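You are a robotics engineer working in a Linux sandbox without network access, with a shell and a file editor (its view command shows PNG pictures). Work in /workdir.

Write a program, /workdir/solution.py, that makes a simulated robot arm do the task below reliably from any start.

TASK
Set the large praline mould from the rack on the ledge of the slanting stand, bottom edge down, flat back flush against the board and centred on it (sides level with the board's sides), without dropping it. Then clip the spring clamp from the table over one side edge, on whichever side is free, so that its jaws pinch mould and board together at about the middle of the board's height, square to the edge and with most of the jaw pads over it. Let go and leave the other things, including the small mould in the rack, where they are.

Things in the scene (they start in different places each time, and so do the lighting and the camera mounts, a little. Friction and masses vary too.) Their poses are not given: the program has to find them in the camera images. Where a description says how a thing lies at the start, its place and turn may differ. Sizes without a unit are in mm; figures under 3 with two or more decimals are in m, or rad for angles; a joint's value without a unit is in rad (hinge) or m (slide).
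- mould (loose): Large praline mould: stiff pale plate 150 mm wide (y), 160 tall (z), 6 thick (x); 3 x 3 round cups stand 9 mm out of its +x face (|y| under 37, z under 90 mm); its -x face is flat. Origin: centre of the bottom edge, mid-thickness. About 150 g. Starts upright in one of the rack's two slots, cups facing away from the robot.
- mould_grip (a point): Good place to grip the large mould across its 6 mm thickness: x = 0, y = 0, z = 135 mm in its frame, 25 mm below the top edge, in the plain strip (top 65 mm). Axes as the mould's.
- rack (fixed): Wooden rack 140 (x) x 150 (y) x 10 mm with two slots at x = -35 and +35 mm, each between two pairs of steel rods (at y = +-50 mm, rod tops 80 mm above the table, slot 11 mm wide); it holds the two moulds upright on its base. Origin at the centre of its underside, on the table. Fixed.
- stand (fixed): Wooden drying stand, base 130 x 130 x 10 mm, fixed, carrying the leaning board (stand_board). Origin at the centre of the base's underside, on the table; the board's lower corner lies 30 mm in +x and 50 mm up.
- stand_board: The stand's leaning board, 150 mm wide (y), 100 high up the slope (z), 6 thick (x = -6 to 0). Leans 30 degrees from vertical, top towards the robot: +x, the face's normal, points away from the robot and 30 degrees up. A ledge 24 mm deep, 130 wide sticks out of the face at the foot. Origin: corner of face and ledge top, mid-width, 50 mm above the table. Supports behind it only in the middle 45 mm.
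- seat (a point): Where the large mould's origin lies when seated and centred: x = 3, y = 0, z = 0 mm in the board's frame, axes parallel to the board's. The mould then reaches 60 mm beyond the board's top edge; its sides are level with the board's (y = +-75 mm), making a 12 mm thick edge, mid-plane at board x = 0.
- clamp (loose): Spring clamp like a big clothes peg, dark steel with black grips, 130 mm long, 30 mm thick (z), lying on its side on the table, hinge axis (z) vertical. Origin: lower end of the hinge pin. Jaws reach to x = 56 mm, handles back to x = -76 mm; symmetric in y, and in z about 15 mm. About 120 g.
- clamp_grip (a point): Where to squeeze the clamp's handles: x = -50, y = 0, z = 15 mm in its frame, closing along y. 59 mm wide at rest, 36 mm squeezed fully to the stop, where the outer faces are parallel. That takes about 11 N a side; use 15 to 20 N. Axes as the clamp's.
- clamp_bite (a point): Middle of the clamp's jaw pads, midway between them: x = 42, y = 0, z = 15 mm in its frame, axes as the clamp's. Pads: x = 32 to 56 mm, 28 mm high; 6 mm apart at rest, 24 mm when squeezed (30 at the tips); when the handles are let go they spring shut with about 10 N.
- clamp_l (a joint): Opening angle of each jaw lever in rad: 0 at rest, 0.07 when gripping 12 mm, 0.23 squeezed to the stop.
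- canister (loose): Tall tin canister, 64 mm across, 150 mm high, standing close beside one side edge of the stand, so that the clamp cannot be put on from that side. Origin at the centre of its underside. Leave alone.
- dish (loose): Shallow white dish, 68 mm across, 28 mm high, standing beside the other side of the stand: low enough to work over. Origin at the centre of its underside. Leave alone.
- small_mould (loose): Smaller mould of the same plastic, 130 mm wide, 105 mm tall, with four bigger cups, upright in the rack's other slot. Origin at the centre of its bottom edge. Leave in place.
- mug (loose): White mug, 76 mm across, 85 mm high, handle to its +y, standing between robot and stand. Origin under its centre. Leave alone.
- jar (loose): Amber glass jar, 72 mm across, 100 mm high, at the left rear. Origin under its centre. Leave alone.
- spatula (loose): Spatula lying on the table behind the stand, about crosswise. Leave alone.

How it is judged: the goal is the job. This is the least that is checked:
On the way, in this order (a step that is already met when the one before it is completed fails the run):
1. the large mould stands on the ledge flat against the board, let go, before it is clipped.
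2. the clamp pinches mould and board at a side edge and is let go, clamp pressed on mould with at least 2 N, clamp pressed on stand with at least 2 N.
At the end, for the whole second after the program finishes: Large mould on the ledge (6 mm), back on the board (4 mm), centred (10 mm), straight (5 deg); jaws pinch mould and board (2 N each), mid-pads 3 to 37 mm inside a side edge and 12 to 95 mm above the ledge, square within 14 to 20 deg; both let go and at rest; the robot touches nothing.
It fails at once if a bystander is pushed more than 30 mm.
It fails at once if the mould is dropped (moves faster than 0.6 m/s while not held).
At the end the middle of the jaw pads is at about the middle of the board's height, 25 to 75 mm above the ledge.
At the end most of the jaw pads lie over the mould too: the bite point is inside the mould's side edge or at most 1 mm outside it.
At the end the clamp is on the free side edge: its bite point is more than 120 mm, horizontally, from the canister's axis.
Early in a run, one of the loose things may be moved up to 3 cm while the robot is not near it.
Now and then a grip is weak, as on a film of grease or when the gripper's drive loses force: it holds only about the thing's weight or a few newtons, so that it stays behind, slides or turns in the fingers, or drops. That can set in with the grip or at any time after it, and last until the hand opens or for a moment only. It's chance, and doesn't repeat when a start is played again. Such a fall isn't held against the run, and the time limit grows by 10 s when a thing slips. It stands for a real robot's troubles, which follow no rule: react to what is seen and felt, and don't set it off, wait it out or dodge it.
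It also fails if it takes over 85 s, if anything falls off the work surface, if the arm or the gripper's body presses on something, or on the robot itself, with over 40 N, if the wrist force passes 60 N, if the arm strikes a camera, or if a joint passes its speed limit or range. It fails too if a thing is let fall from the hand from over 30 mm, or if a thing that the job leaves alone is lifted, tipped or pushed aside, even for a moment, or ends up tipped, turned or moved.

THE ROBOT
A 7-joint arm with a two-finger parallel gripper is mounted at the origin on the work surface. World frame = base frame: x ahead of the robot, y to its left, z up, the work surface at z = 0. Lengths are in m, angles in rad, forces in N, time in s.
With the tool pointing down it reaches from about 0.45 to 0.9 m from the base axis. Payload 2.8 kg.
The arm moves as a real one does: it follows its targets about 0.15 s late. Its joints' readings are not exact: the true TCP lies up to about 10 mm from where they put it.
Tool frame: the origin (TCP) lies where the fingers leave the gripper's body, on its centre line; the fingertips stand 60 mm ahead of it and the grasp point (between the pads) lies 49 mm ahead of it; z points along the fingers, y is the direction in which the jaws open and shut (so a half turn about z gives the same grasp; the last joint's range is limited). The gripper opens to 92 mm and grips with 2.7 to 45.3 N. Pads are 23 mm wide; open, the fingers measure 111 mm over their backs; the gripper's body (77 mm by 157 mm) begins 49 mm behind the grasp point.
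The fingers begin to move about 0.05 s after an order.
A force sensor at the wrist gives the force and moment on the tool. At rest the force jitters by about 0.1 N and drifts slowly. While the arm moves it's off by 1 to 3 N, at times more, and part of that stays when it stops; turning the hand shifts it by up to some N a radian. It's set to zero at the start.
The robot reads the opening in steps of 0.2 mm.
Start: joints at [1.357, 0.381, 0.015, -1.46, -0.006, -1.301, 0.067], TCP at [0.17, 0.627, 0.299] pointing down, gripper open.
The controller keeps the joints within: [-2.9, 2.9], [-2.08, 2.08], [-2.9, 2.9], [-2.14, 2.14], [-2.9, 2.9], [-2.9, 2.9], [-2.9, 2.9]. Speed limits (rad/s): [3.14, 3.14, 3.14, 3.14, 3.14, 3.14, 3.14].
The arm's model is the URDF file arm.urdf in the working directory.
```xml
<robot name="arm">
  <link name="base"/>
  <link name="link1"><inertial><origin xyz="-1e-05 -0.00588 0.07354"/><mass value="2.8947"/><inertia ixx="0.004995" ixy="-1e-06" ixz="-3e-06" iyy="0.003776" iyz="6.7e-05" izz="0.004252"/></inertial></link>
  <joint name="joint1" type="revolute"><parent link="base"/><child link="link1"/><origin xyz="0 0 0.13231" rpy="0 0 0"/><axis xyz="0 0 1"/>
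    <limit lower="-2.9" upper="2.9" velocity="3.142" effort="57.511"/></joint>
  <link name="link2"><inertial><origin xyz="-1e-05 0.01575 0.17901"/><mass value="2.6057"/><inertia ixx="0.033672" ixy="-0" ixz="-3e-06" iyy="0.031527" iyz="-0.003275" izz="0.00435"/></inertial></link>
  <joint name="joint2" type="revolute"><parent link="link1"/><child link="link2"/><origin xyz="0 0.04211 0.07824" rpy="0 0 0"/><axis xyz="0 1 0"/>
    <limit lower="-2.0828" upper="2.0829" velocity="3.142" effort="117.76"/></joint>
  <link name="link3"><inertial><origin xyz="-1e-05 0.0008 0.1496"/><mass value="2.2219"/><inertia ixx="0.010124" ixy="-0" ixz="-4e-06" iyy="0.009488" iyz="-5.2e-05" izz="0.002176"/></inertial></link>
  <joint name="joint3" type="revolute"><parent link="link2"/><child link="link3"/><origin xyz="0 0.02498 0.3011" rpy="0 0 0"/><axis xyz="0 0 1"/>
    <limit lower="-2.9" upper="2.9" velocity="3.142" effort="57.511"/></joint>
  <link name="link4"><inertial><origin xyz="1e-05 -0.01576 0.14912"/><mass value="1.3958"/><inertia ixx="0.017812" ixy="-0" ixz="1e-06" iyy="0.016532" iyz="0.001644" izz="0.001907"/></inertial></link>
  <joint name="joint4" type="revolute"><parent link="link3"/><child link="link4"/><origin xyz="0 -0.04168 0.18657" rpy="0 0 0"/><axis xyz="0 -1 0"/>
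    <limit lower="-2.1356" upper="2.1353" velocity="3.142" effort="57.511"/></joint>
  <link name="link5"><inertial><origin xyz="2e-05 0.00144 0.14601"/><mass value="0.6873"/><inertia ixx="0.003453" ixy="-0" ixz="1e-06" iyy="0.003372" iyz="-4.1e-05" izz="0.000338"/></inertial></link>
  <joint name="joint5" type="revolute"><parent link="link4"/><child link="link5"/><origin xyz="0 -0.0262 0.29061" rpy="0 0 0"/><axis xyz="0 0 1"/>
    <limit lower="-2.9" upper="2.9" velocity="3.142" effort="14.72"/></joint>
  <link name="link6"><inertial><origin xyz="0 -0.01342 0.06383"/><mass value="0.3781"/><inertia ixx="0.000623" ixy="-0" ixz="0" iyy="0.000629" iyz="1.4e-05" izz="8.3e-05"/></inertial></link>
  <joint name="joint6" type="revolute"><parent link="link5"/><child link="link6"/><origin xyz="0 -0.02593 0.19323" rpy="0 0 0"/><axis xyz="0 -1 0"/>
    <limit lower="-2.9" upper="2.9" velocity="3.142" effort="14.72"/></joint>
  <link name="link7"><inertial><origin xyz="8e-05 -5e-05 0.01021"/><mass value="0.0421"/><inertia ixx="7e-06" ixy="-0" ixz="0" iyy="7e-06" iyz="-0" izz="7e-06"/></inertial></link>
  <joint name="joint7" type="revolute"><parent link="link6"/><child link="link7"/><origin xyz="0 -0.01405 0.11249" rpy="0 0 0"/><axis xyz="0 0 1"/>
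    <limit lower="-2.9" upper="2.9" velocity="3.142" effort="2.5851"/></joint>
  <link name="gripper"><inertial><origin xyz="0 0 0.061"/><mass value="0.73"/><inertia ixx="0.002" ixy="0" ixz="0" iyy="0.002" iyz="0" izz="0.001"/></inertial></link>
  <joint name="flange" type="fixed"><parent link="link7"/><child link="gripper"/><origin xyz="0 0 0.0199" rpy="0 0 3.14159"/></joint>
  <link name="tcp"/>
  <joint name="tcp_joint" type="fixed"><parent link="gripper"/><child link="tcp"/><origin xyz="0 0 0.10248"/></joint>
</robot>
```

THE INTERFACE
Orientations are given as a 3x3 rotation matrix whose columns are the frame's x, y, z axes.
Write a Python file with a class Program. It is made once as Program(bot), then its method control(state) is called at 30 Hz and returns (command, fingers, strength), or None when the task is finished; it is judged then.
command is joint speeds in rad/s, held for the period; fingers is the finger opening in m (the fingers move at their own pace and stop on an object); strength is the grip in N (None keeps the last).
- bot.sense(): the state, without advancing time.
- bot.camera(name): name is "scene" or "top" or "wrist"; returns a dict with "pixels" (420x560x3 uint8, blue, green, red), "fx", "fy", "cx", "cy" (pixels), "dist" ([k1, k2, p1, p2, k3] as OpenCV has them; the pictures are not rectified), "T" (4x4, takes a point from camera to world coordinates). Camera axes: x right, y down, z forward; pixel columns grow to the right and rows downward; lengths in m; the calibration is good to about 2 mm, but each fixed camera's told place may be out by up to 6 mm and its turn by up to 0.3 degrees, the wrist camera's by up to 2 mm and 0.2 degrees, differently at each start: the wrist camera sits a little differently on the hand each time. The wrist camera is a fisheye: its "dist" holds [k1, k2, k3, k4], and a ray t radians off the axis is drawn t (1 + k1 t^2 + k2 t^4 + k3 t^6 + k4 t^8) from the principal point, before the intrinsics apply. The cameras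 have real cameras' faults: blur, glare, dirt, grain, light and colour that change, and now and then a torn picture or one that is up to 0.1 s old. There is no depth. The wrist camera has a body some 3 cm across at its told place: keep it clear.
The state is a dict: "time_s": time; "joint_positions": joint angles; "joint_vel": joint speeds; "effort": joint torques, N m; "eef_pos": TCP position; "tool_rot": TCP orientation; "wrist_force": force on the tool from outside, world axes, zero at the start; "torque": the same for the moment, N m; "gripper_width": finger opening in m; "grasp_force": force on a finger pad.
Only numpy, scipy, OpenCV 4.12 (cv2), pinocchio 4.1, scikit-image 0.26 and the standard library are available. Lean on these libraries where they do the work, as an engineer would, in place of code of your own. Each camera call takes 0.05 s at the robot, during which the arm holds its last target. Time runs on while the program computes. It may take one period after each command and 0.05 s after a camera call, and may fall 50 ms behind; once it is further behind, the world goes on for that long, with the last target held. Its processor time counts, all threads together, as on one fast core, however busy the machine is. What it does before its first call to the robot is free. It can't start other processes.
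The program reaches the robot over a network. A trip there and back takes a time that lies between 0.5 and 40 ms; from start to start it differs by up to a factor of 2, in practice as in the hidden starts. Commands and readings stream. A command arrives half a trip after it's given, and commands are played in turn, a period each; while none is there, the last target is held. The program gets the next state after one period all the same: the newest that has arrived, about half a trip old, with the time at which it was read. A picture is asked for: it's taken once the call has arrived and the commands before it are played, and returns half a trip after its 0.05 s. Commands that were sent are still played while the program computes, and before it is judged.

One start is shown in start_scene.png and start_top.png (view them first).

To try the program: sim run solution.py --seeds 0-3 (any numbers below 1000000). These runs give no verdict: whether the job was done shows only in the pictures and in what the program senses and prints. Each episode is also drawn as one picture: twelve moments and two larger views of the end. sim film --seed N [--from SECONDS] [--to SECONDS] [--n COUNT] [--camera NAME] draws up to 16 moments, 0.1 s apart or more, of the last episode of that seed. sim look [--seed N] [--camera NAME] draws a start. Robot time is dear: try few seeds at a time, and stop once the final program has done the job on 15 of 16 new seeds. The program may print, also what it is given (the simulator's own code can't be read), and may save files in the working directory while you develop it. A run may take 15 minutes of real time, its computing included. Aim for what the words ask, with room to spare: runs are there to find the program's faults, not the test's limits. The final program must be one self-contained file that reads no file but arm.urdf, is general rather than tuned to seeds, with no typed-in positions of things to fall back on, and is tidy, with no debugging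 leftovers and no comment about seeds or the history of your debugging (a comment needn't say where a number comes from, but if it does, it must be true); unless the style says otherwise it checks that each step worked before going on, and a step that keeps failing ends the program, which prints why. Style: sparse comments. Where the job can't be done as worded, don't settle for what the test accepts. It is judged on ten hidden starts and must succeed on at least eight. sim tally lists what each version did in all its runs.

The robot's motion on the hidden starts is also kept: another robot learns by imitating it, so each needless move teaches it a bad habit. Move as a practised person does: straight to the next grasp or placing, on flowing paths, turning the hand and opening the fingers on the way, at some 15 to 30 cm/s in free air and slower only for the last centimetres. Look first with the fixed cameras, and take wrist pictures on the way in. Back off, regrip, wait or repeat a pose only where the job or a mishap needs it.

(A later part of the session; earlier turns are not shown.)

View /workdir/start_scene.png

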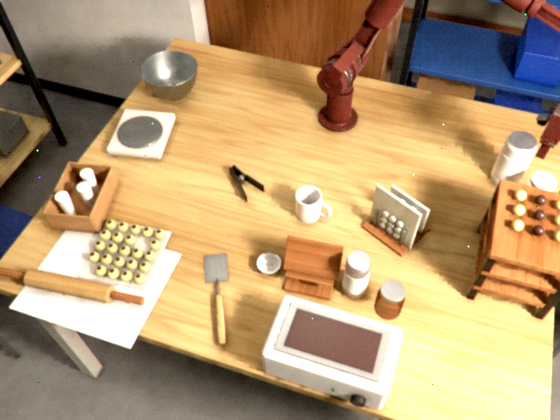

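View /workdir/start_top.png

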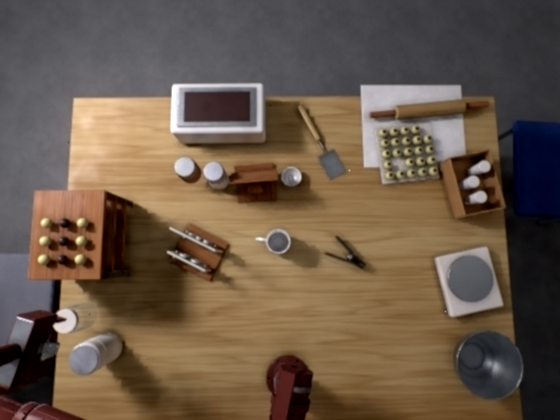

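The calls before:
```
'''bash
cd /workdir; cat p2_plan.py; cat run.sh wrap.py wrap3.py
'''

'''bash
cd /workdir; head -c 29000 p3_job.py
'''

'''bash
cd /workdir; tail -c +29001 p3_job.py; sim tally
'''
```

```text

# ---------------------------------------------------------------- arm and planning

HOME = np.array([1.357, 0.381, 0.015, -1.46, -0.006, -1.301, 0.067])
LIMITS = np.array([2.9, 2.08, 2.9, 2.14, 2.9, 2.9, 2.9]) - 0.02
DOWN = frame(roll=np.pi)
GRASP_DEPTH = 0.049
WRIST = np.array([0, 0, -0.235])
FOLDED = -1.35  # the elbow swivel that brings the wrist closest to the base
CAMERA_AT = np.array([0.085, 0.007, -0.083])
# The bench's far left is furnished: the hand stays out of it below this height.
KEEP_OUT = box((300, 900), (510, 900), (0, 260))


def coordinates(T, twist_near):
    """A tool pose as an aim: position, swing from straight down, and twist about the tool."""
    axis = np.cross([0, 0, -1], T[:3, 2])
    swing = axis * np.arctan2(norm(axis), -T[2, 2]) / (norm(axis) + 1e-12)
    twist = heading(pin.exp3(-swing) @ T[:3, :3])
    return np.r_[T[:3, 3], swing[:2], twist_near + (twist - twist_near + np.pi) % (2 * np.pi) - np.pi]


def tool_pose(c):
    return nudge([*c[:5], 0]) @ frame(yaw=c[5]) @ DOWN


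def grasp(x, y, z, yaw, lean):
    """The tool gripping a point from above, its camera towards `yaw` and its body leaning the other way."""
    return frame(x, y, z, pitch=-lean, yaw=yaw) @ DOWN @ frame(z=-GRASP_DEPTH)


class Arm:
    def __init__(self):
        self.model = pin.buildModelFromUrdf("arm.urdf")
        self.data, self.tcp = self.model.createData(), self.model.getFrameId("tcp")

    def forward(self, q):
        pin.framesForwardKinematics(self.model, self.data, q)
        return self.data.oMf[self.tcp].homogeneous.copy()

    def linearise(self, q, T):
        """The Jacobian and the error to the pose, turns weighted as 0.3 m a radian."""
        J = pin.computeFrameJacobian(self.model, self.data, q, self.tcp, pin.LOCAL)
        pin.forwardKinematics(self.model, self.data, q)
        off = pin.updateFramePlacement(self.model, self.data, self.tcp).actInv(pin.SE3(T))
        J[3:] *= 0.3
        return J, np.concatenate([off.translation, 0.3 * pin.log3(off.rotation)])

    def follow(self, q, T, posture):
        """Joints for a nearby pose, within their ranges and drawn towards `posture`."""
        wish = np.clip(0.5 * (posture - q), -0.07, 0.07)
        for _ in range(2):
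            J, error = self.linearise(q, T)
            q = q + lsq_linear(np.vstack([J, 1e-3 * np.eye(7)]), np.r_[error, 1e-3 * wish],
                               (-LIMITS - q - 1e-9, LIMITS - q + 1e-9), method="bvls").x
            wish = np.zeros(7)
        return q

    def thread(self, start, aims, spans, swivel):
        """Joints through the aims with the least motion, given each leg's time, from a guess of the elbow's swivel.
        Returns them with their cost and their margin to the joint ranges."""
        poses, n = [tool_pose(aim) for aim in aims], len(aims)
        bearing = np.array([np.arctan2(*apply(T, WRIST)[1::-1]) for T in poses])
        s = swivel + (start[2] - swivel) * np.clip(1 - np.arange(1, n + 1) / (0.6 * n), 0, 1)
        Q = np.tile([0, 0.15, 0, -1.9, 0, -0.9, 0.0], (n, 1))
        Q[:, 0], Q[:, 2], Q[:, 6] = bearing - s, s, bearing - aims[:, 5]
        legs = (np.eye(n) - np.eye(n, k=-1)) / np.sqrt(spans)[:, None]
        smooth, soft = np.kron(legs.T @ legs, np.eye(7)), LIMITS - [0, 0, 0, 0.06, 0, 0, 0.1]
        upright = np.array([0, 0.5, 0.15, 0, 0.15, 0, 0]) / n
        for stiffness in [300, 3e3] + [3e4] * 14:
            beyond = Q - np.clip(Q, -soft, soft)
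            weight = 0.06 * stiffness * (beyond != 0)
            H = smooth + np.diag((weight + upright + 0.3).ravel())
            g = -(legs.T @ legs @ (Q - start) + weight * beyond + upright * Q)
            worst = 0.0
            for k, T in enumerate(poses):
                J, error = self.linearise(Q[k], T)
                H[7 * k:7 * k + 7, 7 * k:7 * k + 7] += stiffness * J.T @ J
                g[k] += stiffness * error @ J
                worst = max(worst, error @ error)
            step = np.linalg.solve(H, g.ravel()).reshape(n, 7)
            Q += step * min(1.0, 0.6 / np.abs(step).max())
            if stiffness > 1e4 and np.abs(step).max() < 0.03:
                break
        margin = (LIMITS - np.abs(Q)).min() - 4 * max(0.0, np.sqrt(worst) - 0.003)
        return ((legs @ (Q - start)) ** 2).sum() + 30 * shortfall(margin, 0.04), margin, Q

    def strain(self, poses):
        """A cost for poses, taken in turn, that are near or beyond the inner limit of reach."""
        room = min(map(wrist_room, poses))
        if room > 0.05:
            return 0.0
        margin = -1.0
        for twist, swivel in itertools.product(twists(poses[0]), (FOLDED, 0.0)):
            if margin < 0.045 and room > -0.03:
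                aims = np.array([coordinates(T, twist) for T in poses])
                start = np.array([1.0, 0.3, swivel, -2, 0, -0.7, 0])
                margin = max(margin, self.thread(start, aims, np.r_[50, np.full(len(poses) - 1, 0.5)], swivel)[1])
        return 2 * shortfall(room, 0.038) + min(2 * shortfall(margin, 0.045), 20)


def twists(T):
    """The two twists that give a pose, the one that leaves the last joint nearer mid-range first."""
    bearing = np.arctan2(T[1, 3], T[0, 3])
    twist = coordinates(T, bearing)[5]
    return [twist, twist - 2 * np.pi * np.sign(twist - bearing)][:1 + (abs(twist - bearing) > 1.7)]


def wrist_room(T):
    """How far the wrist stays outside the smallest sphere that the folded elbow allows it."""
    return norm(apply(T, WRIST) - [0, 0, 0.21]) - 0.432


def skin(boxes, step=0.02):
    points = []
    for C, half in boxes:
        grid = np.stack(np.meshgrid(*[np.linspace(-1, 1, 2 + int(2 * h / step)) for h in half]), -1).reshape(-1, 3)
        points.append(apply(C, grid[np.abs(grid).max(1) == 1] * half))
    return np.concatenate(points)


BODY = skin([box((-39, 39), (-79, 79), (-70, 0)), box((-40, 40), (-40, 40), (-240, -100)),
             (frame(*CAMERA_AT), np.full(3, 0.016))], 0.028)


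class Obstacles:
    def __init__(self, boxes, places):
        self.boxes, self.tops = boxes, [C[2, 3] + np.abs(C[2, :3]) @ half for C, half in boxes]
        self.rounds = np.array([[*p, *ROUND[name]] for name, p in places.items()])

    def swept(self, points, poses):
        """The least clearance, up to 5 cm, of points carried through the poses."""
        poses = np.reshape(poses, (-1, 4, 4))
        points = (points @ poses[:, :3, :3].transpose(0, 2, 1) + poses[:, None, :3, 3]).reshape(-1, 3)
        least = 0.05
        for (C, half), top in zip(self.boxes, self.tops):
            d = np.abs((points[points[:, 2] < top + least] - C[:3, 3]) @ C[:3, :3]) - half
            least = min(least, depth(d))
        for x, y, radius, top in self.rounds:
            low = points[points[:, 2] < top + least]
            least = min(least, depth(np.c_[np.hypot(low[:, 0] - x, low[:, 1] - y) - radius, low[:, 2] - top]))
        return least


def depth(beyond):
    """The least signed distance to a solid, from how far each point lies beyond each pair of its faces."""
    outside = np.maximum(beyond, 0)
    return np.sqrt(np.einsum("ij,ij->i", outside, outside).min(initial=1.0)) or beyond.max(1).min()


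def shortfall(room, wanted):
    return max(0.0, 1 - room / wanted) ** 2


def cheapest(options, *costs):
    """The (penalty, option) whose penalty plus costs is least; later costs are only worked out when they can matter."""
    lowest, choice = np.inf, None
    for total, option in sorted(options, key=lambda o: o[0]):
        for cost in costs:
            if total < lowest:
                total += cost(option)
        if total < lowest:
            lowest, choice = total, option
    return lowest, choice


def divide(path, parts):
    """The path with each leg cut into parts, without its first point."""
    return np.array([a + (b - a) * (i + 1) / parts for a, b in zip(path, path[1:]) for i in range(parts)])


def levelled(T, height):
    """The pose slid along its own z to a known height, which is surer than one camera's sense of depth."""
    return T @ frame(z=(height - T[2, 3]) / T[2, 2])


def back(T, distance):
    return T @ frame(z=-distance)


ABOVE_SEAT = frame(0.018, 0, 0.170)
BITE_DEPTH = 0.018
SQUEEZED = 0.23
GRIP = frame(z=0.135)
HELD_MOULD = MOULD.about(GRIP)
HELD_CLAMP, SET_CLAMP = clamp_shape(SQUEEZED).about(frame(-0.092)), clamp_shape(0.07)
CLAMP_SKIN, MOULD_SKIN = skin(clamp_boxes(SQUEEZED)), skin(MOULD.boxes[:1])
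HAND = np.r_[BODY, skin(finger_boxes(0.08))]

#!/bin/bash
cat p1_vision.py p2_plan.py p3_job.py wrap.py $2 > dev.py
sim run dev.py --seeds $1 > out.txt; python3 - <<'P'
import re,os
t=open('out.txt').read()
for b in re.split(r'\n(?=seed \d+: )',t):
    m=re.search(r'd/r\d+\.pkl',b)
    if m and os.path.exists(m[0]): os.rename(m[0],'d/run%s.pkl'%re.match(r'seed (\d+)',b)[1])
print(re.sub(r' *d/r\d+\.pkl\n|  printed:\n| \(forces smoothed[^)]*\)','',t))
P

import pickle, time
np.set_printoptions(precision=1,suppress=True,linewidth=200)
_P=Program; _fit=fit; LOGS=dict(pics=[],fits=[],st=[])
class Bot:
    def __init__(s,b): s.b=b
    def sense(s): return s.b.sense()
    def camera(s,n):
        c=s.b.camera(n); LOGS['pics'].append((n,LOGS['st'][-1][0]['time_s'] if LOGS['st'] else 0,c)); return c
def fit(view,shape,T,spread,blockers=(),search=None):
    R,sc=_fit(view,shape,T,spread,blockers,search)
    if len(view.dist)==4: LOGS['fits'].append((len(LOGS['pics'])-1,shape.__dict__,T,R,sc,spread,list(blockers),search))
    return R,sc
class Program(_P):
    def __init__(s,bot): _P.__init__(s,Bot(bot))
    def note(s,*a): print('%.1f'%s.state['time_s'],*[x*1e3 if isinstance(x,np.ndarray) and len(x)==6 else np.round(x,3).tolist() if isinstance(x,(float,tuple)) else x for x in a])
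    def control(s,st):
        t=time.process_time()
        try: r=_P.control(s,st)
        except Exception:
            import traceback; print(traceback.format_exc()); r=None
        LOGS['st'].append((st,s.q.copy(),s.aim.copy(),s.fingers,time.process_time()-t,s.holding))
        if r is None:
            nm='d/r%d.pkl'%int(abs([c for n,_,c in LOGS['pics'] if n=='top'][0]['T'][0,3]*1e7)); print(nm)
            LOGS['mount']=s.mount;LOGS['stand']=s.stand
            pickle.dump(LOGS,open(nm,'wb'))
        return r
class Program(Program):
    act=None;done=()
    def control(s,st):
        r=super().control(st)
        if r is None: return r
        v,f,g=r;t=st['time_s']
        if s.holding!=getattr(s,'lh',None): s.lh=s.holding;s.t0=t
        for k,(name,after,dur,ff,gg) in enumerate(CASES[int(abs(LOGS['pics'][1][2]['T'][0,3]*1e5))]):
            if k not in s.done and s.act is None and s.holding==name and t-s.t0>after:
                s.done+=(k,);s.act=(t+dur,ff,gg);print('%.1f INJECT'%t,name,after,dur,ff,gg)
        if s.act:
            if t>s.act[0] or f>.02: s.act=None
            else: f=s.act[1] or f;g=s.act[2] or g
        return v,f,g
CASES={38176:[('mould',.03,9,.008,10),('clamp',.05,9,None,6)],
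 36017:[('mould',1.5,.08,.0075,None),('clamp',1.5,9,None,6)],
 38662:[('mould',.55,9,.008,10),('clamp',.9,.4,.09,None)],
 34981:[('mould',3.0,.08,.0075,None),('clamp',5.0,9,None,6)]}
```

```text

# ---------------------------------------------------------------- the job

FAST, NEAR, SLOW, FEEL = 0.28, 0.12, 0.05, 0.015
TURN_RATE, JOINT_RATE = 1.8, 2.8
BLEND = np.hanning(13)[1:-1] / np.hanning(13).sum()
BUMP = 14.0
TRIES = 4
GRIP_FORCE = {"mould": 35.0, "clamp": 20.0}
GRIP_WIDTH = {"mould": (0.004, 0.010), "clamp": (0.031, 0.041)}
SEEN_CLOSE = (0.01, 0.01, 0.008, 0.006, 0.006, 0.1)


class Mishap(Exception):
    """A step went wrong and may be tried again."""


class Stuck(Exception):
    """The job cannot go on."""


class Tracker:
    """A thing's pose as the wrist camera sees it, from the last few good pictures."""

    def __init__(self, shape, T, spread, search, least=0.4, spot=np.eye(4)):
        self.shape, self.T, self.spread, self.search, self.least, self.spot = shape, T, spread, search, least, spot
        self.start, self.fits = T, []

    def update(self, view, blockers, base=np.eye(4)):
        T, score = fit(view, self.shape, base @ self.T, self.spread, blockers, self.search)
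        if score > self.least:
            self.fits.append(inv(base) @ T)
            self.T = self.fits[-1] if len(self.fits) < 3 or self.sure() else average(self.fits[-3:])

    def sure(self):
        return len(self.fits) > 1 and any(
            (np.abs(gap(T @ self.spot, self.fits[-1] @ self.spot)[:3]) < [0.0025, 0.003, 0.008]).all() for T in self.fits[-3:-1])


class Program:
    def __init__(self, bot):
        self.bot, self.arm = bot, Arm()
        self.state = bot.sense()
        self.q = HOME.copy()
        self.aim = np.r_[coordinates(self.arm.forward(self.q), 0.0), self.q]  # the tool's aim, then the arm's posture
        self.guide = self.aim[None]
        self.trail = collections.deque([self.aim] * len(BLEND), len(BLEND))
        self.fingers, self.strength = 0.092, 20.0
        self.forces = collections.deque(maxlen=4)
        self.holding, self.calm_from = None, 0.0
        self.drift = np.eye(4)  # from where the fixed cameras put things to where the arm finds them
        self.steps = self.job()

    def control(self, state):
        self.state = state
        self.forces.append(state["wrist_force"])
        try:
            next(self.steps)
        except StopIteration:
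            return None
        except (Stuck, Mishap) as reason:
            print("Stopped:", reason)
            return None
        self.trail.append(self.aim.copy())
        aim = BLEND @ self.trail
        speeds = (self.arm.follow(self.q, tool_pose(aim), aim[6:]) - self.q) / DT
        speeds /= max(1.0, np.abs(speeds).max() / JOINT_RATE)
        self.q = self.q + speeds * DT
        return speeds, self.fingers, self.strength

    # ---- moving

    def tool(self):
        return pose(self.state["eef_pos"], self.state["tool_rot"])

    def tick(self):
        yield
        if self.holding and not self.gripped():
            raise Mishap(f"the {self.holding} slipped")
        if norm(self.force()) > BUMP and self.state["time_s"] > self.calm_from:
            raise Mishap("the hand met something")

    def gripped(self):
        low, high = GRIP_WIDTH[self.holding]
        return low < self.state["gripper_width"] < high

    def weak(self):
        return self.state["grasp_force"] < 0.65 * self.strength

    def wait(self, seconds):
        for _ in range(round(seconds / DT)):
            yield from self.tick()

    def slide(self, goal, speed):
        """Runs the aim straight to the goal; the blend in control() rounds the corners between such runs."""
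        start = self.aim.copy()
        change = goal - start
        count = max(1, round(max(norm(change[:3]) / speed, np.abs(change[3:]).max() / TURN_RATE) / DT))
        for i in range(1, count + 1):
            self.aim = start + change * i / count
            yield from self.tick()

    def go(self, T, speed):
        """A short straight move, in the posture planned for that stretch."""
        nearness = (((self.guide[:, :3] - T[:3, 3]) ** 2).sum(1) + 1e-4) ** -2
        yield from self.slide(np.r_[coordinates(T, self.aim[5]), nearness @ self.guide[:, 6:] / nearness.sum()], speed)

    def halt(self, T):
        self.aim = np.r_[coordinates(T, self.aim[5]), self.q]
        self.trail.extend([self.aim.copy()] * len(BLEND))

    def force(self):
        return np.mean(self.forces, axis=0)

    def press(self, T, speed, direction, newtons, zero):
        """Moves to T unless resisted along `direction` first; returns whether it was."""
        for _ in itertools.chain(self.go(T, speed), self.wait(0.4)):
            yield
            if (zero - self.state["wrist_force"]) @ direction > newtons < 2 * (zero - self.force()) @ direction:
                self.halt(frame(*-0.0005 * direction) @ self.tool())
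                self.calm_from = self.state["time_s"] + 0.6
                return True
        return False

    def arc(self, goal, points, obstacles):
        """The corners of the lowest clear arc that carries `points` (tool frame) to the goal."""
        start = self.aim[:6]
        nearest = min(norm(start[:2]), norm(goal[:2]), 0.46)
        ends = np.clip(obstacles.swept(points, [tool_pose(start), tool_pose(goal)]), 0.005, 0.035)

        def corners(option):
            height, inset = option
            path = start + np.array([0, inset, 0.5, 1 - inset, 1])[:, None] * (goal - start)
            path[1:4, 2] = np.maximum(path[1:4, 2], height)
            path[1:4, :2] *= np.maximum(1, nearest / norm(path[1:4, :2], axis=1))[:, None]
            return path

        def crowding(option):
            path = corners(option)
            legs = np.diff(path, axis=0)
            parts = np.ceil((norm(legs[:, :3], axis=1) + 0.12 * norm(legs[:, 3:], axis=1)) / 0.025).astype(int) + 1
            aims = np.vstack([divide(path[i:i + 2], n) for i, n in enumerate(parts)])
            poses = np.array([tool_pose(aim) for aim in aims])
            midway = np.minimum(norm(aims[:, :3] - start[:3], axis=1), norm(aims[:, :3] - goal[:3], axis=1)) > 0.04
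            return (3 * shortfall(obstacles.swept(points, poses[midway]), 0.045)
                    + 3 * shortfall(obstacles.swept(points, poses[~midway]), ends)
                    + shortfall(min(map(wrist_room, poses)) + 0.02, 0.015))

        options = [(rise + 0.04 * (inset < 0.1), (min(start[2], goal[2]) + rise, inset))
                   for rise in np.arange(0, 0.25, 0.04) for inset in (0.25, 0.02)]
        return corners(cheapest(options, crowding)[1])

    def travel(self, way, points, obstacles):
        """Travels to the first pose of `way`, in a posture that suits the rest of it too."""
        plans = []
        for twist in twists(way[0]):
            if plans and plans[-1][1] > 0.025 and abs(twist - np.arctan2(way[0][1, 3], way[0][0, 3])) > 3.7:
                break
            onward = np.array([coordinates(T, twist) for T in way])
            arc = self.arc(onward[0], points, obstacles)
            aims = np.vstack([divide(arc, 2), divide(onward, 3)])
            legs = np.diff(np.vstack([arc[0], aims]), axis=0)
            speeds = np.where(np.arange(len(aims)) < 8, FAST, NEAR)
            spans = np.maximum(norm(legs[:, :3], axis=1) / speeds, np.abs(legs[:, 5]) / TURN_RATE) + 0.02
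            tight = min(wrist_room(tool_pose(aim)) for aim in aims) < 0.06
            for swivel in (FOLDED * 0.7 if tight else self.q[2], FOLDED, 0.0, 0.8):
                plans.append((*self.arm.thread(self.aim[6:], aims, spans, swivel), aims))
                if plans[-1][1] > 0.025:
                    break
        _, margin, postures, aims = min(plans, key=lambda plan: plan[0])
        self.note("travel", len(plans), margin)
        if margin < -0.03:
            raise Stuck("the arm cannot reach")
        path = np.hstack([aims, postures])
        self.guide = path[7:]
        for aim in path[:8]:
            yield from self.slide(aim, FAST)

    def close(self, name):
        self.fingers, self.strength = 0.0, GRIP_FORCE[name]
        widths = collections.deque(maxlen=4)
        for i in range(60):
            yield
            widths.append(self.state["gripper_width"])
            if i > 6 and np.ptp(widths) < 0.0005:
                break
        self.holding = name
        if not self.gripped():
            raise Mishap(f"the grip on the {name} failed")

    def open(self, width, strength=20.0):
        self.holding, self.fingers, self.strength = None, width, strength
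        for _ in range(45):
            yield
            if self.state["gripper_width"] > width - 0.015:
                return

    def lift(self, height):
        """Lifts straight up. While the thing is still low, a grip felt to be weak is given up."""
        start = tool_pose(self.aim)
        for _ in itertools.chain(self.go(frame(z=0.015) @ start, 0.08), self.go(frame(z=height) @ start, 0.22)):
            yield
            if self.weak() and self.state["eef_pos"][2] < start[2, 3] + 0.025:
                self.halt(self.tool())
                yield from self.press(start, 0.08, np.array([0, 0, -1]), 6.0, np.zeros(3))
                yield from self.open(self.state["gripper_width"] + 0.03)
                raise Mishap("the grip was weak")

    def stop(self):
        """Stands still after a mishap, and lets the hand pull free of whatever it met."""
        self.halt(self.tool())
        self.calm_from = self.state["time_s"] + 1.0
        for _ in range(5):
            yield

    # ---- looking

    def fixed_views(self, count=1):
        views = []
        for name in ("top", "scene"):
            pictures = [self.bot.camera(name) for _ in range(count)]
            pixels = np.sort([p["pixels"] for p in pictures], axis=0)[count // 2]
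            views.append(View(dict(pictures[0], pixels=pixels, T=self.drift @ pictures[0]["T"])))
        return views

    def wrist_view(self):
        """A wrist picture, the tool's pose in it, and the hand as it blocks the view."""
        view = View(self.bot.camera("wrist"))
        tool = view.T @ inv(self.mount)
        return view, tool, moved(tool, hand_in_view(self.state["gripper_width"]))

    def front_view(self):
        """A scene picture, its camera placed by the stand so that its error drops out, and the tool's pose in it."""
        before = self.bot.sense()
        view = View(dict(self.bot.camera("scene"), T=self.stand @ self.scene_from_stand))
        return view, average([pose(s["eef_pos"], s["tool_rot"]) for s in (before, self.bot.sense())])

    def survey(self):
        self.mount = inv(self.tool()) @ self.bot.camera("wrist")["T"]
        for _ in range(3):
            plan = Plan(self.fixed_views(3), *TABLE)
            a, self.stand = find_stand(plan)
            b, self.rack, self.mould, self.small = find_rack(plan)
            c, self.side, self.rounds = find_bystanders(plan, self.stand)
            if a > 0.4 and b > 0.48 and c > 0.06:
                break
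        else:
            raise Stuck("the stand, the rack or the free side could not be made out")
        self.clamp_score, self.clamp = find_clamp(plan)
        self.first_stand = self.stand
        scene = plan.views[1]
        seen = fit(scene, STAND, self.stand, ON_TABLE, self.canister(), lattice(0.015, 0.015, yaw=0.04))[0]
        self.scene_from_stand = inv(seen) @ scene.T
        self.note("survey", a, b, c, self.clamp_score)

    def look_again(self):
        """Shifts the first look onto the stand as the wrist camera found it, and follows anything that has been moved."""
        self.drift = frame(*(self.stand - self.first_stand)[:2, 3])
        self.rack, self.small, self.clamp = (self.drift @ T for T in (self.rack, self.small, self.clamp))
        self.rounds = {name: (score, place + self.drift[:2, 3]) for name, (score, place) in self.rounds.items()}
        plan = Plan(self.fixed_views(), *TABLE)
        for name, (was, place) in self.rounds.items():
            score, now = find_round(plan, name, norm(plan.xy - place, axis=2) < 0.036)
            if score > 0.6 * was and norm(now - place) > 0.01:
                self.rounds[name] = was, now
                self.note("moved", name, score, was, tuple(now - place))
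        score, small = fit_fixed(plan.views, SMALL_MOULD, self.small, search=ALONG_SLOT)
        self.note("small", score, gap(self.small, small), self.drift[:2, 3] * 1e3)
        if score > 0.55 and abs(gap(self.small, small)[1]) > 0.012:
            self.small = small
        score, clamp = fit_fixed(plan.views, CLAMP, self.clamp, search=lattice(0.032, 0.032, yaw=0.06, step=4 * MM, turn=0.06))
        self.note("again", score, gap(self.clamp, clamp))
        if score > 0.45:
            self.clamp = clamp
        elif self.clamp_score < 0.45:
            self.clamp = best([(self.clamp_score, self.clamp), find_clamp(plan)])[1]

    def places(self):
        return {name: place for name, (_, place) in self.rounds.items()}

    def obstacles(self, mould=True):
        boxes = moved(self.stand, STAND.boxes) + [KEEP_OUT, box((-45, 45), (-55, 55), (0, 80), self.rack)]
        boxes += moved(self.small, SMALL_MOULD.boxes) + moved(self.mould, MOULD.boxes if mould else [])
        return Obstacles(boxes, self.places())

    def canister(self):
        return [box((-30, 30), (-30, 30), (0, 152), frame(*self.places()["canister"], yaw=heading(self.stand)))]

    def close_in(self, goal, stages, look, trackers, what):
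        """Follows goal(stage) through the (stage, speed) list, with a picture at each, until the trackers are sure."""
        for stage, speed in stages:
            yield from self.go(goal(stage), speed)
            look()
        for _ in range(5):
            if all(t.sure() for t in trackers):
                return
            self.note("unsure", what)
            yield from self.go(goal(stages[-1][0]), SLOW)
            yield from self.wait(0.12)
            look()
        raise Mishap(f"the wrist camera could not make out the {what}")

    def settle_on(self, T):
        yield from self.go(back(T, 0.012), NEAR)
        yield from self.go(T, SLOW)
        yield from self.wait(0.25)

    # ---- the mould

    def seated(self, mould, slack=0.008):
        off = np.abs(gap(self.stand @ SEAT, mould))
        return off[1] < slack and off[2] < 0.012 and off[3] < 0.06

    def in_rack(self):
        return self.mould[2, 2] > 0.97

    def mould_grasp(self):
        seat, obstacles = self.stand @ SEAT, self.obstacles(mould=False)
        facing = np.sign(self.tool()[:3, 0] @ seat[:3, 1])
        options = [(lean + 0.1 * (s != facing), grasp(0, -s * 0.057 * lean, 0.135 + 0.008 * lean, s * np.pi / 2, lean))
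                   for s in (1, -1) for lean in (0, 0.2, 0.4, 0.55, 0.7)]
        G = cheapest(options, lambda G: 3 * shortfall(obstacles.swept(BODY, [self.mould @ G, seat @ G]), 0.02),
                        lambda G: self.arm.strain([self.mould @ G]) + self.arm.strain([seat @ ABOVE_SEAT @ G, seat @ G]))[1]
        self.note('mould grasp', G[:3, 2], wrist_room(seat @ G), wrist_room(seat @ ABOVE_SEAT @ G))
        return G

    def pick_mould(self):
        """Grips the mould and returns its pose in the hand, or None if from close up it proves to be seated."""
        G = inv(GRIP) @ self.mould_grasp()
        mould = Tracker(HELD_MOULD, self.mould @ GRIP, (0.01, 0.01, 0.006, 0.006, 0.02, 0.1), lattice(0.015, 0.036, yaw=0.04))

        def goal(height):
            return mould.T @ frame(z=height) @ G

        def look():
            view, _, hand = self.wrist_view()
            mould.update(view, hand + moved(self.small, SMALL_MOULD.boxes))

        self.fingers = 0.05
        stages = [(0.1, NEAR), (0.072, NEAR), (0.048, NEAR)]
        if not self.over(goal(0)):
            yield from self.travel([goal(0.13), goal(0)], HAND, self.obstacles())
        else:
            stages = [(0.07, NEAR), (0.06, SLOW), (0.048, SLOW)]
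        yield from self.close_in(goal, stages, look, [mould], "mould")
        self.mould = mould.T @ inv(GRIP)
        if self.seated(self.mould, 0.004):
            return None
        self.fingers = 0.035
        yield from self.settle_on(goal(0))
        yield from self.close("mould")
        # The pads square the plate up between them.
        _, y, z = gap(self.tool() @ inv(G), levelled(self.mould, (slot(1) if self.in_rack() else SEAT)[2, 3]) @ GRIP)[:3]
        return inv(G) @ frame(0, y, z) @ inv(GRIP)

    def over(self, T):
        """Whether the hand is already lined up above a grasp."""
        off = np.abs(gap(T, self.tool()))
        return (off < [0.05, 0.03, 0.16, 0.3, 0.3, 0.3]).all()

    def mould_in_hand(self, held):
        """The held mould as the scene camera sees it, or None if it sits as it did."""
        view, tool = self.front_view()
        T, score = fit(view, HELD_MOULD, tool @ held @ GRIP, (0, 0.01, 0.01, 0.1, 0, 0), moved(tool, hand_in_view(0.006)),
                       lattice(y=0.008, z=0.04, roll=0.3, step=4 * MM, turn=0.05))
        seen = inv(tool) @ T @ inv(GRIP)
        off = np.abs(gap(held, seen))
        self.note("in hand", score, gap(held, seen))
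        return seen if score > 0.5 and (off[1] > 0.012 or off[2] > 0.012 or off[3] > 0.07) else None

    def place_mould(self, held, afar):
        stand = Tracker(STAND, self.stand, SEEN_CLOSE, lattice(0.015, 0.015, yaw=0.04), spot=BOARD)

        def goal(offset):
            return self.stand @ SEAT @ offset @ inv(self.held)

        def look():
            view, tool, hand = self.wrist_view()
            stand.update(view, hand + moved(tool @ self.held, MOULD.boxes) + self.canister())
            self.stand = levelled(stand.T @ BOARD, BOARD[2, 3]) @ inv(BOARD)

        def check_hold():
            if self.mould_in_hand(self.held) is not None:
                yield from self.wait(0.4)
                seen = self.mould_in_hand(self.held)
                self.held = self.held if seen is None else seen

        self.held = held
        if afar:
            yield from self.travel([goal(ABOVE_SEAT), goal(frame(0.01, 0, 0.08)), goal(np.eye(4))], np.r_[BODY, apply(held, MOULD_SKIN)],
                                   self.obstacles(mould=False))
            stages = [(frame(0.016, 0, 0.145), NEAR), (frame(0.014, 0, 0.118), NEAR), (frame(0.012, 0, 0.088), NEAR)]
            yield from self.close_in(goal, stages, look, [stand], "stand")
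            yield from self.go(goal(frame(0.009, 0, 0.055)), NEAR)
        yield from check_hold()
        yield from self.go(goal(frame(0.005, 0, 0.021)), 0.1)
        yield from self.go(goal(frame(0.004, 0, 0.014)), 0.03)
        normal, _, up = (self.stand @ BOARD)[:3, :3].T
        hit = yield from self.press(goal(frame(-0.005, 0, 0.007)), 0.02, -normal, 1.5, self.force())
        self.note("board", hit, gap(self.stand @ SEAT, self.tool() @ self.held))
        if not (yield from self.press(frame(*-0.025 * up) @ tool_pose(self.aim), FEEL, -up, 3.5, self.force())):
            self.note("no ledge")
            if not self.weak():
                raise Mishap("the mould did not meet the ledge")
        self.note("ledge", gap(self.stand @ SEAT, self.tool() @ self.held), self.force())
        yield from self.open(0.045)

    def find_mould(self):
        """Looks for the mould on the stand and in the rack, after it has left the hand."""
        for _ in range(3):
            view, tool = self.front_view()
            hand = moved(tool, hand_in_view(self.state["gripper_width"]))
            T, score = fit(view, MOULD, self.stand @ SEAT, (0, 0.01, 0.005, 0.05, 0, 0), hand + self.canister(),
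                           lattice(y=0.045, z=0.006))
            self.note("on stand", score, gap(self.stand @ SEAT, T))
            if score > 0.4:
                return self.stand @ SEAT if self.seated(T) else T
            score, T = fit_fixed(self.fixed_views(), MOULD, self.racked, hand + moved(self.small, SMALL_MOULD.boxes), ALONG_SLOT)
            self.note("in rack", score)
            if score > 0.5:
                return T
        raise Stuck("the mould has fallen where it cannot be gripped")

    def set_mould(self):
        self.racked = self.mould
        for _ in range(TRIES):
            try:
                if self.holding:
                    self.halt(self.tool())
                    yield from self.go(self.stand @ BOARD @ frame(0.004, 0, 0.02) @ inv(self.stand @ BOARD) @ self.tool(), SLOW)
                    yield from self.wait(0.3)
                    afar = abs(gap(self.stand @ SEAT, self.tool() @ self.held)[2]) > 0.1
                    yield from self.place_mould(self.held, afar)
                else:
                    self.held = yield from self.pick_mould()
                    if self.held is None:
                        return
                    if self.in_rack():
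                        yield from self.lift(0.145)
                    else:
                        yield from self.go(self.mould @ frame(0.004, 0, 0.016) @ inv(self.held), SLOW)
                        yield from self.wait(0.2)
                    yield from self.place_mould(self.held, self.in_rack())
                self.mould = self.find_mould()
                if self.seated(self.mould):
                    return
                reason = "the mould is not centred on the board"
            except Mishap as mishap:
                reason = str(mishap)
                yield from self.stop()
                if not (self.holding and self.gripped()):
                    yield from self.open(0.05)
                    yield from self.wait(0.3)
                    self.mould = self.find_mould()
                    if self.seated(self.mould):
                        return
            print("Trying again:", reason)
        raise Stuck(reason)

    # ---- the clamp

    def clamp_plan(self):
        """Chooses the grasp, and the poses (board frame) where the clamp starts onto the edge and where it ends."""
        obstacles = self.obstacles()
        others = Obstacles([KEEP_OUT] + moved(self.small, SMALL_MOULD.boxes), self.places())
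        board = self.stand @ BOARD
        options = []
        for (a, height, tip), (b, out, up), (c, cant) in itertools.product(
                ((0, 0.052, 0), (0.2, 0.064, 0), (0.7, 0.064, 0.11)),
                ((0, 0.044, 0.03), (0.05, 0.044, 0.075), (0.2, 0, 0.135)), ((0, 0), (0.3, 0.06), (0.6, 0.12))):
            end = frame(0, self.side * (0.075 - BITE_DEPTH), height, -self.side * cant, tip, -self.side * np.pi / 2)
            way = frame(0, self.side * out, up) @ end, end
            for lean, (d, x), (e, z) in itertools.product(
                    (0.0, 0.1, 0.2, 0.35, 0.5, 0.65), ((0, -0.092), (0.15, -0.082), (0.15, -0.102)), ((0, 0.001), (0.1, 0.006))):
                options.append((0.5 * abs(lean - 0.2) + a + b + c + d + e, ((x, 0, z + 0.006 * lean, 0, lean), *way)))
        known = {}

        def pick_cost(option):
            if option[0] not in known:
                T = self.clamp @ grasp(*option[0])
                known[option[0]] = 2 * shortfall(obstacles.swept(HAND, [T, back(T, 0.03)]), 0.018) + self.arm.strain([T])
            return known[option[0]]

        def hand_cost(option):
            return 2 * shortfall(obstacles.swept(HAND, [board @ T @ grasp(*option[0]) for T in option[1:]]), 0.018)

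        def clamp_cost(option):
            return 2 * shortfall(others.swept(CLAMP_SKIN, [board @ T for T in (*option[1:], average(option[1:]))]), 0.018)

        def reach_cost(option):
            return self.arm.strain([board @ T @ grasp(*option[0]) for T in option[1:]])

        cost, (G, entry, end) = cheapest(options, pick_cost, clamp_cost, hand_cost, reach_cost)
        self.note("plan", cost, G, end[2, 3], entry[2, 3], end[0, 2])
        return grasp(*G), entry, end

    def on_table(self):
        return self.clamp[2, 3] < 0.05

    def pick_clamp(self, G):
        """Squeezes the clamp, on the table or on the board, and returns its pose in the hand."""
        clamp = Tracker(CLAMP if self.on_table() else SET_CLAMP, self.clamp, SEEN_CLOSE, lattice(0.024, 0.024, yaw=0.08))

        def goal(height):
            return clamp.T @ frame(z=height) @ G

        def look():
            view, _, hand = self.wrist_view()
            clamp.update(view, hand + moved(self.mould, MOULD.boxes))
            if len(clamp.fits) > 1:
                clamp.search = lattice(0.012, 0.012, yaw=0.04)

        self.fingers = 0.086
        stages = [(0.11, NEAR), (0.08, NEAR), (0.05, NEAR)]
        if not self.over(goal(0)):
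            yield from self.travel([goal(0.14), goal(0)], HAND, self.obstacles())
        else:
            stages = [(0.07, NEAR), (0.06, SLOW), (0.05, SLOW)]
        yield from self.close_in(goal, stages, look, [clamp], "clamp")
        self.clamp = clamp.T
        yield from self.settle_on(goal(0))
        yield from self.close("clamp")
        # Squeezing centres the clamp between the pads and rolls it a little forward.
        x, _, z = gap(self.tool() @ inv(G), self.clamp)[:3]
        return inv(G) @ frame(x + 0.005, 0, z)

    def clip(self, entry, end):
        stand = Tracker(STAND, self.stand, SEEN_CLOSE, lattice(0.012, 0.012, yaw=0.04), 0.35, BOARD @ end)
        # The clamp can only slide and turn between the pads, so it is tracked about the gripped point.
        pivot = frame(-0.092)
        clamp = Tracker(HELD_CLAMP, self.held @ pivot, (0.004, 0.002, 0.0015, 0.005, 0.04, 0.01),
                        lattice(x=0.006, y=0.003, z=0.003, pitch=0.48, turn=0.06), 0.35)

        def goal(offset):
            return self.stand @ BOARD @ offset @ inv(self.held)

        def look(board=True):
            view, tool, hand = self.wrist_view()
            clamp.update(view, hand, tool)
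            self.held = clamp.T @ inv(pivot)
            if board:
                stand.update(view, hand + moved(tool @ clamp.T, HELD_CLAMP.boxes) + moved(self.mould, MOULD.boxes) + self.canister())
                self.stand = stand.T

        look(board=False)
        yield from self.travel([goal(entry @ frame(-0.006, 0, 0.075)), goal(entry), goal(end)], np.r_[HAND, apply(self.held, CLAMP_SKIN)],
                               self.obstacles())
        stages = [(entry @ frame(-0.004, 0, 0.05), NEAR), (entry @ frame(-0.002, 0, 0.025), NEAR), (entry, 0.1)]
        yield from self.close_in(goal, stages, look, [stand, clamp], "board's edge")
        self.note("held", gap(clamp.start, clamp.T))
        if not self.seated(self.find_mould(), 0.013):
            raise Stuck("the mould has shifted on the stand")
        yield from self.go(goal(average([entry, end])), 0.08)
        yield from self.go(goal(end), SLOW)
        # With a jaw resting against the board, and the spring free to snap shut, the clamp cannot sag as it is let go.
        normal = (self.stand @ BOARD)[:3, 0]
        hit = yield from self.press(goal(frame(0.011) @ end), 0.018, normal, 2.0, self.force())
        self.note("jaw", hit, gap(self.stand @ BOARD @ end, self.tool() @ self.held))
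        yield from self.open(0.08, 4.0)

    def clamp_on_board(self, end):
        """The clamp's pose if the wrist camera sees it on the board's edge, else None."""
        for _ in range(3):
            view, _, hand = self.wrist_view()
            T, score = fit(view, SET_CLAMP, self.stand @ BOARD @ end, (0.01, 0.003, 0.01, 0.01, 0.1, 0.02),
                           hand + moved(self.mould, MOULD.boxes), lattice(x=0.024, z=0.036, pitch=0.32, step=4 * MM, turn=0.08))
            self.note("on board", score, gap(self.stand @ BOARD @ end, T))
            if score > 0.45:
                return T

    def clipped(self, clamp):
        x, y, z = (inv(self.stand @ BOARD) @ clamp)[:3, 3]
        return abs(x) < 0.005 and 0.045 < self.side * y < 0.068 and 0.032 < z < 0.071 and abs(clamp[:3, 0] @ self.stand[:3, 1]) > 0.984

    def put_back(self):
        """Returns a clamp that is no longer properly held to where it lay."""
        self.holding, self.fingers = None, 0.0
        rest = self.clamp @ inv(self.taken)
        if not self.over(rest):
            yield from self.go(self.stand @ BOARD @ frame(0, self.side * 0.045, 0.03) @ inv(self.stand @ BOARD) @ self.tool(), NEAR)
            yield from self.travel([frame(z=0.1) @ rest, rest], np.r_[HAND, apply(self.held, CLAMP_SKIN)], self.obstacles())
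        yield from self.press(rest, 0.07, np.array([0, 0, -1]), 7.0, self.force())

    def find_dropped_clamp(self):
        for _ in range(2):
            view, _, hand = self.wrist_view()
            T, score = fit(view, CLAMP, self.clamp, SEEN_CLOSE, hand, lattice(0.024, 0.024, yaw=0.32, step=4 * MM, turn=0.08))
            self.note("where it was", score)
            if score > 0.5 and self.on_table():
                return T
            score, T = find_clamp(Plan(self.fixed_views(), *TABLE))
            self.note("dropped", score, T[:3, 3] * 1e3)
            if score > 0.43:
                return T
            x, y, _ = self.state["eef_pos"]
            aside = frame(yaw=-np.sign(y) * 0.5) @ frame(x, y, 0.36, yaw=self.aim[5]) @ DOWN
```

```text
yield from self.travel([aside, aside], HAND, self.obstacles())
            yield from self.wait(0.4)
        raise Stuck("the clamp has fallen where it cannot be gripped")

    def set_clamp(self):
        self.look_again()
        G, entry, end = self.clamp_plan()
        yield from self.go(back(tool_pose(self.aim), 0.07), 0.2)
        for _ in range(TRIES):
            try:
                if self.holding:
                    yield from self.go(self.tool() @ self.held @ frame(-0.045, 0, 0.02) @ inv(self.held), SLOW)
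                else:
                    self.held = self.taken = yield from self.pick_clamp(G)
                    if self.on_table():
                        yield from self.lift(0.07)
                    else:
                        yield from self.go(self.clamp @ frame(-0.045, 0, 0.02) @ inv(self.held), SLOW)
                yield from self.clip(entry, end)
                reason = "the clamp does not sit well on the edge"
            except Mishap as mishap:
                reason = str(mishap)
                yield from self.stop()
                if self.holding and self.gripped():
                    print("Trying again:", reason)
                    continue
                at_edge = (np.abs(gap(self.stand @ BOARD @ end, self.tool() @ self.held)[:3]) < [0.025, 0.01, 0.06]).all()
                if self.holding and self.state["gripper_width"] > 0.03 and not at_edge and self.on_table():
                    yield from self.put_back()
                yield from self.open(0.08)
            yield from self.go(back(tool_pose(self.aim), 0.06), 0.15)
            yield from self.wait(0.4)
            clamp = self.clamp_on_board(end) if self.over(self.stand @ BOARD @ end @ G) else None
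            if clamp is not None and self.clipped(clamp):
                return
            print("Trying again:", reason)
            if clamp is None:
                self.clamp = yield from self.find_dropped_clamp()
                G, entry, end = self.clamp_plan()
            else:
                self.clamp = clamp
        raise Stuck(reason)

    def note(self, *what):
        pass

    def job(self):
        self.survey()
        yield from self.set_mould()
        yield from self.set_clamp()
        if not self.seated(self.find_mould(), 0.013):
            raise Stuck("the mould shifted as it was clipped")
        print("Done: the mould is clipped to the board.")
version 1, grab.py: 2 runs, on seeds 0-1; peak wrist force 0 N, highest fall 0 mm, largest shift of a thing to be left alone 0 mm
version 2, grab.py: 42 runs, on seeds 0-41; peak wrist force 0 N, highest fall 0 mm, largest shift of a thing to be left alone 0 mm
version 3, ex1.py: 2 runs, on seeds 0; peak wrist force 1 N, highest fall 0 mm, largest shift of a thing to be left alone 0 mm
version 4, dev.py: 2 runs, on seeds 1; peak wrist force 10 N, highest fall 0 mm, largest shift of a thing to be left alone 0 mm
version 5, dev.py: 4 runs, on seeds 2-5; peak wrist force 43 N, highest fall 5 mm, largest shift of a thing to be left alone 10 mm
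version 6, dev.py: 4 runs, on seeds 2-3,5,7; peak wrist force 18 N, highest fall 4 mm, largest shift of a thing to be left alone 0 mm
version 7, dev.py: 1 runs, on seeds 7; peak wrist force 11 N, highest fall 0 mm, largest shift of a thing to be left alone 0 mm
version 8, dev.py: 4 runs, on seeds 2-3,5,8; peak wrist force 13 N, highest fall 8 mm, largest shift of a thing to be left alone 0 mm
version 9, dev.py: 8 runs, on seeds 9-16; peak wrist force 18 N, highest fall 0 mm, largest shift of a thing to be left alone 4 mm
version 10, dev.py: 4 runs, on seeds 1,8-10; peak wrist force 21 N, highest fall 136 mm, largest shift of a thing to be left alone 2 mm
The program as it stands hasn't run.
```

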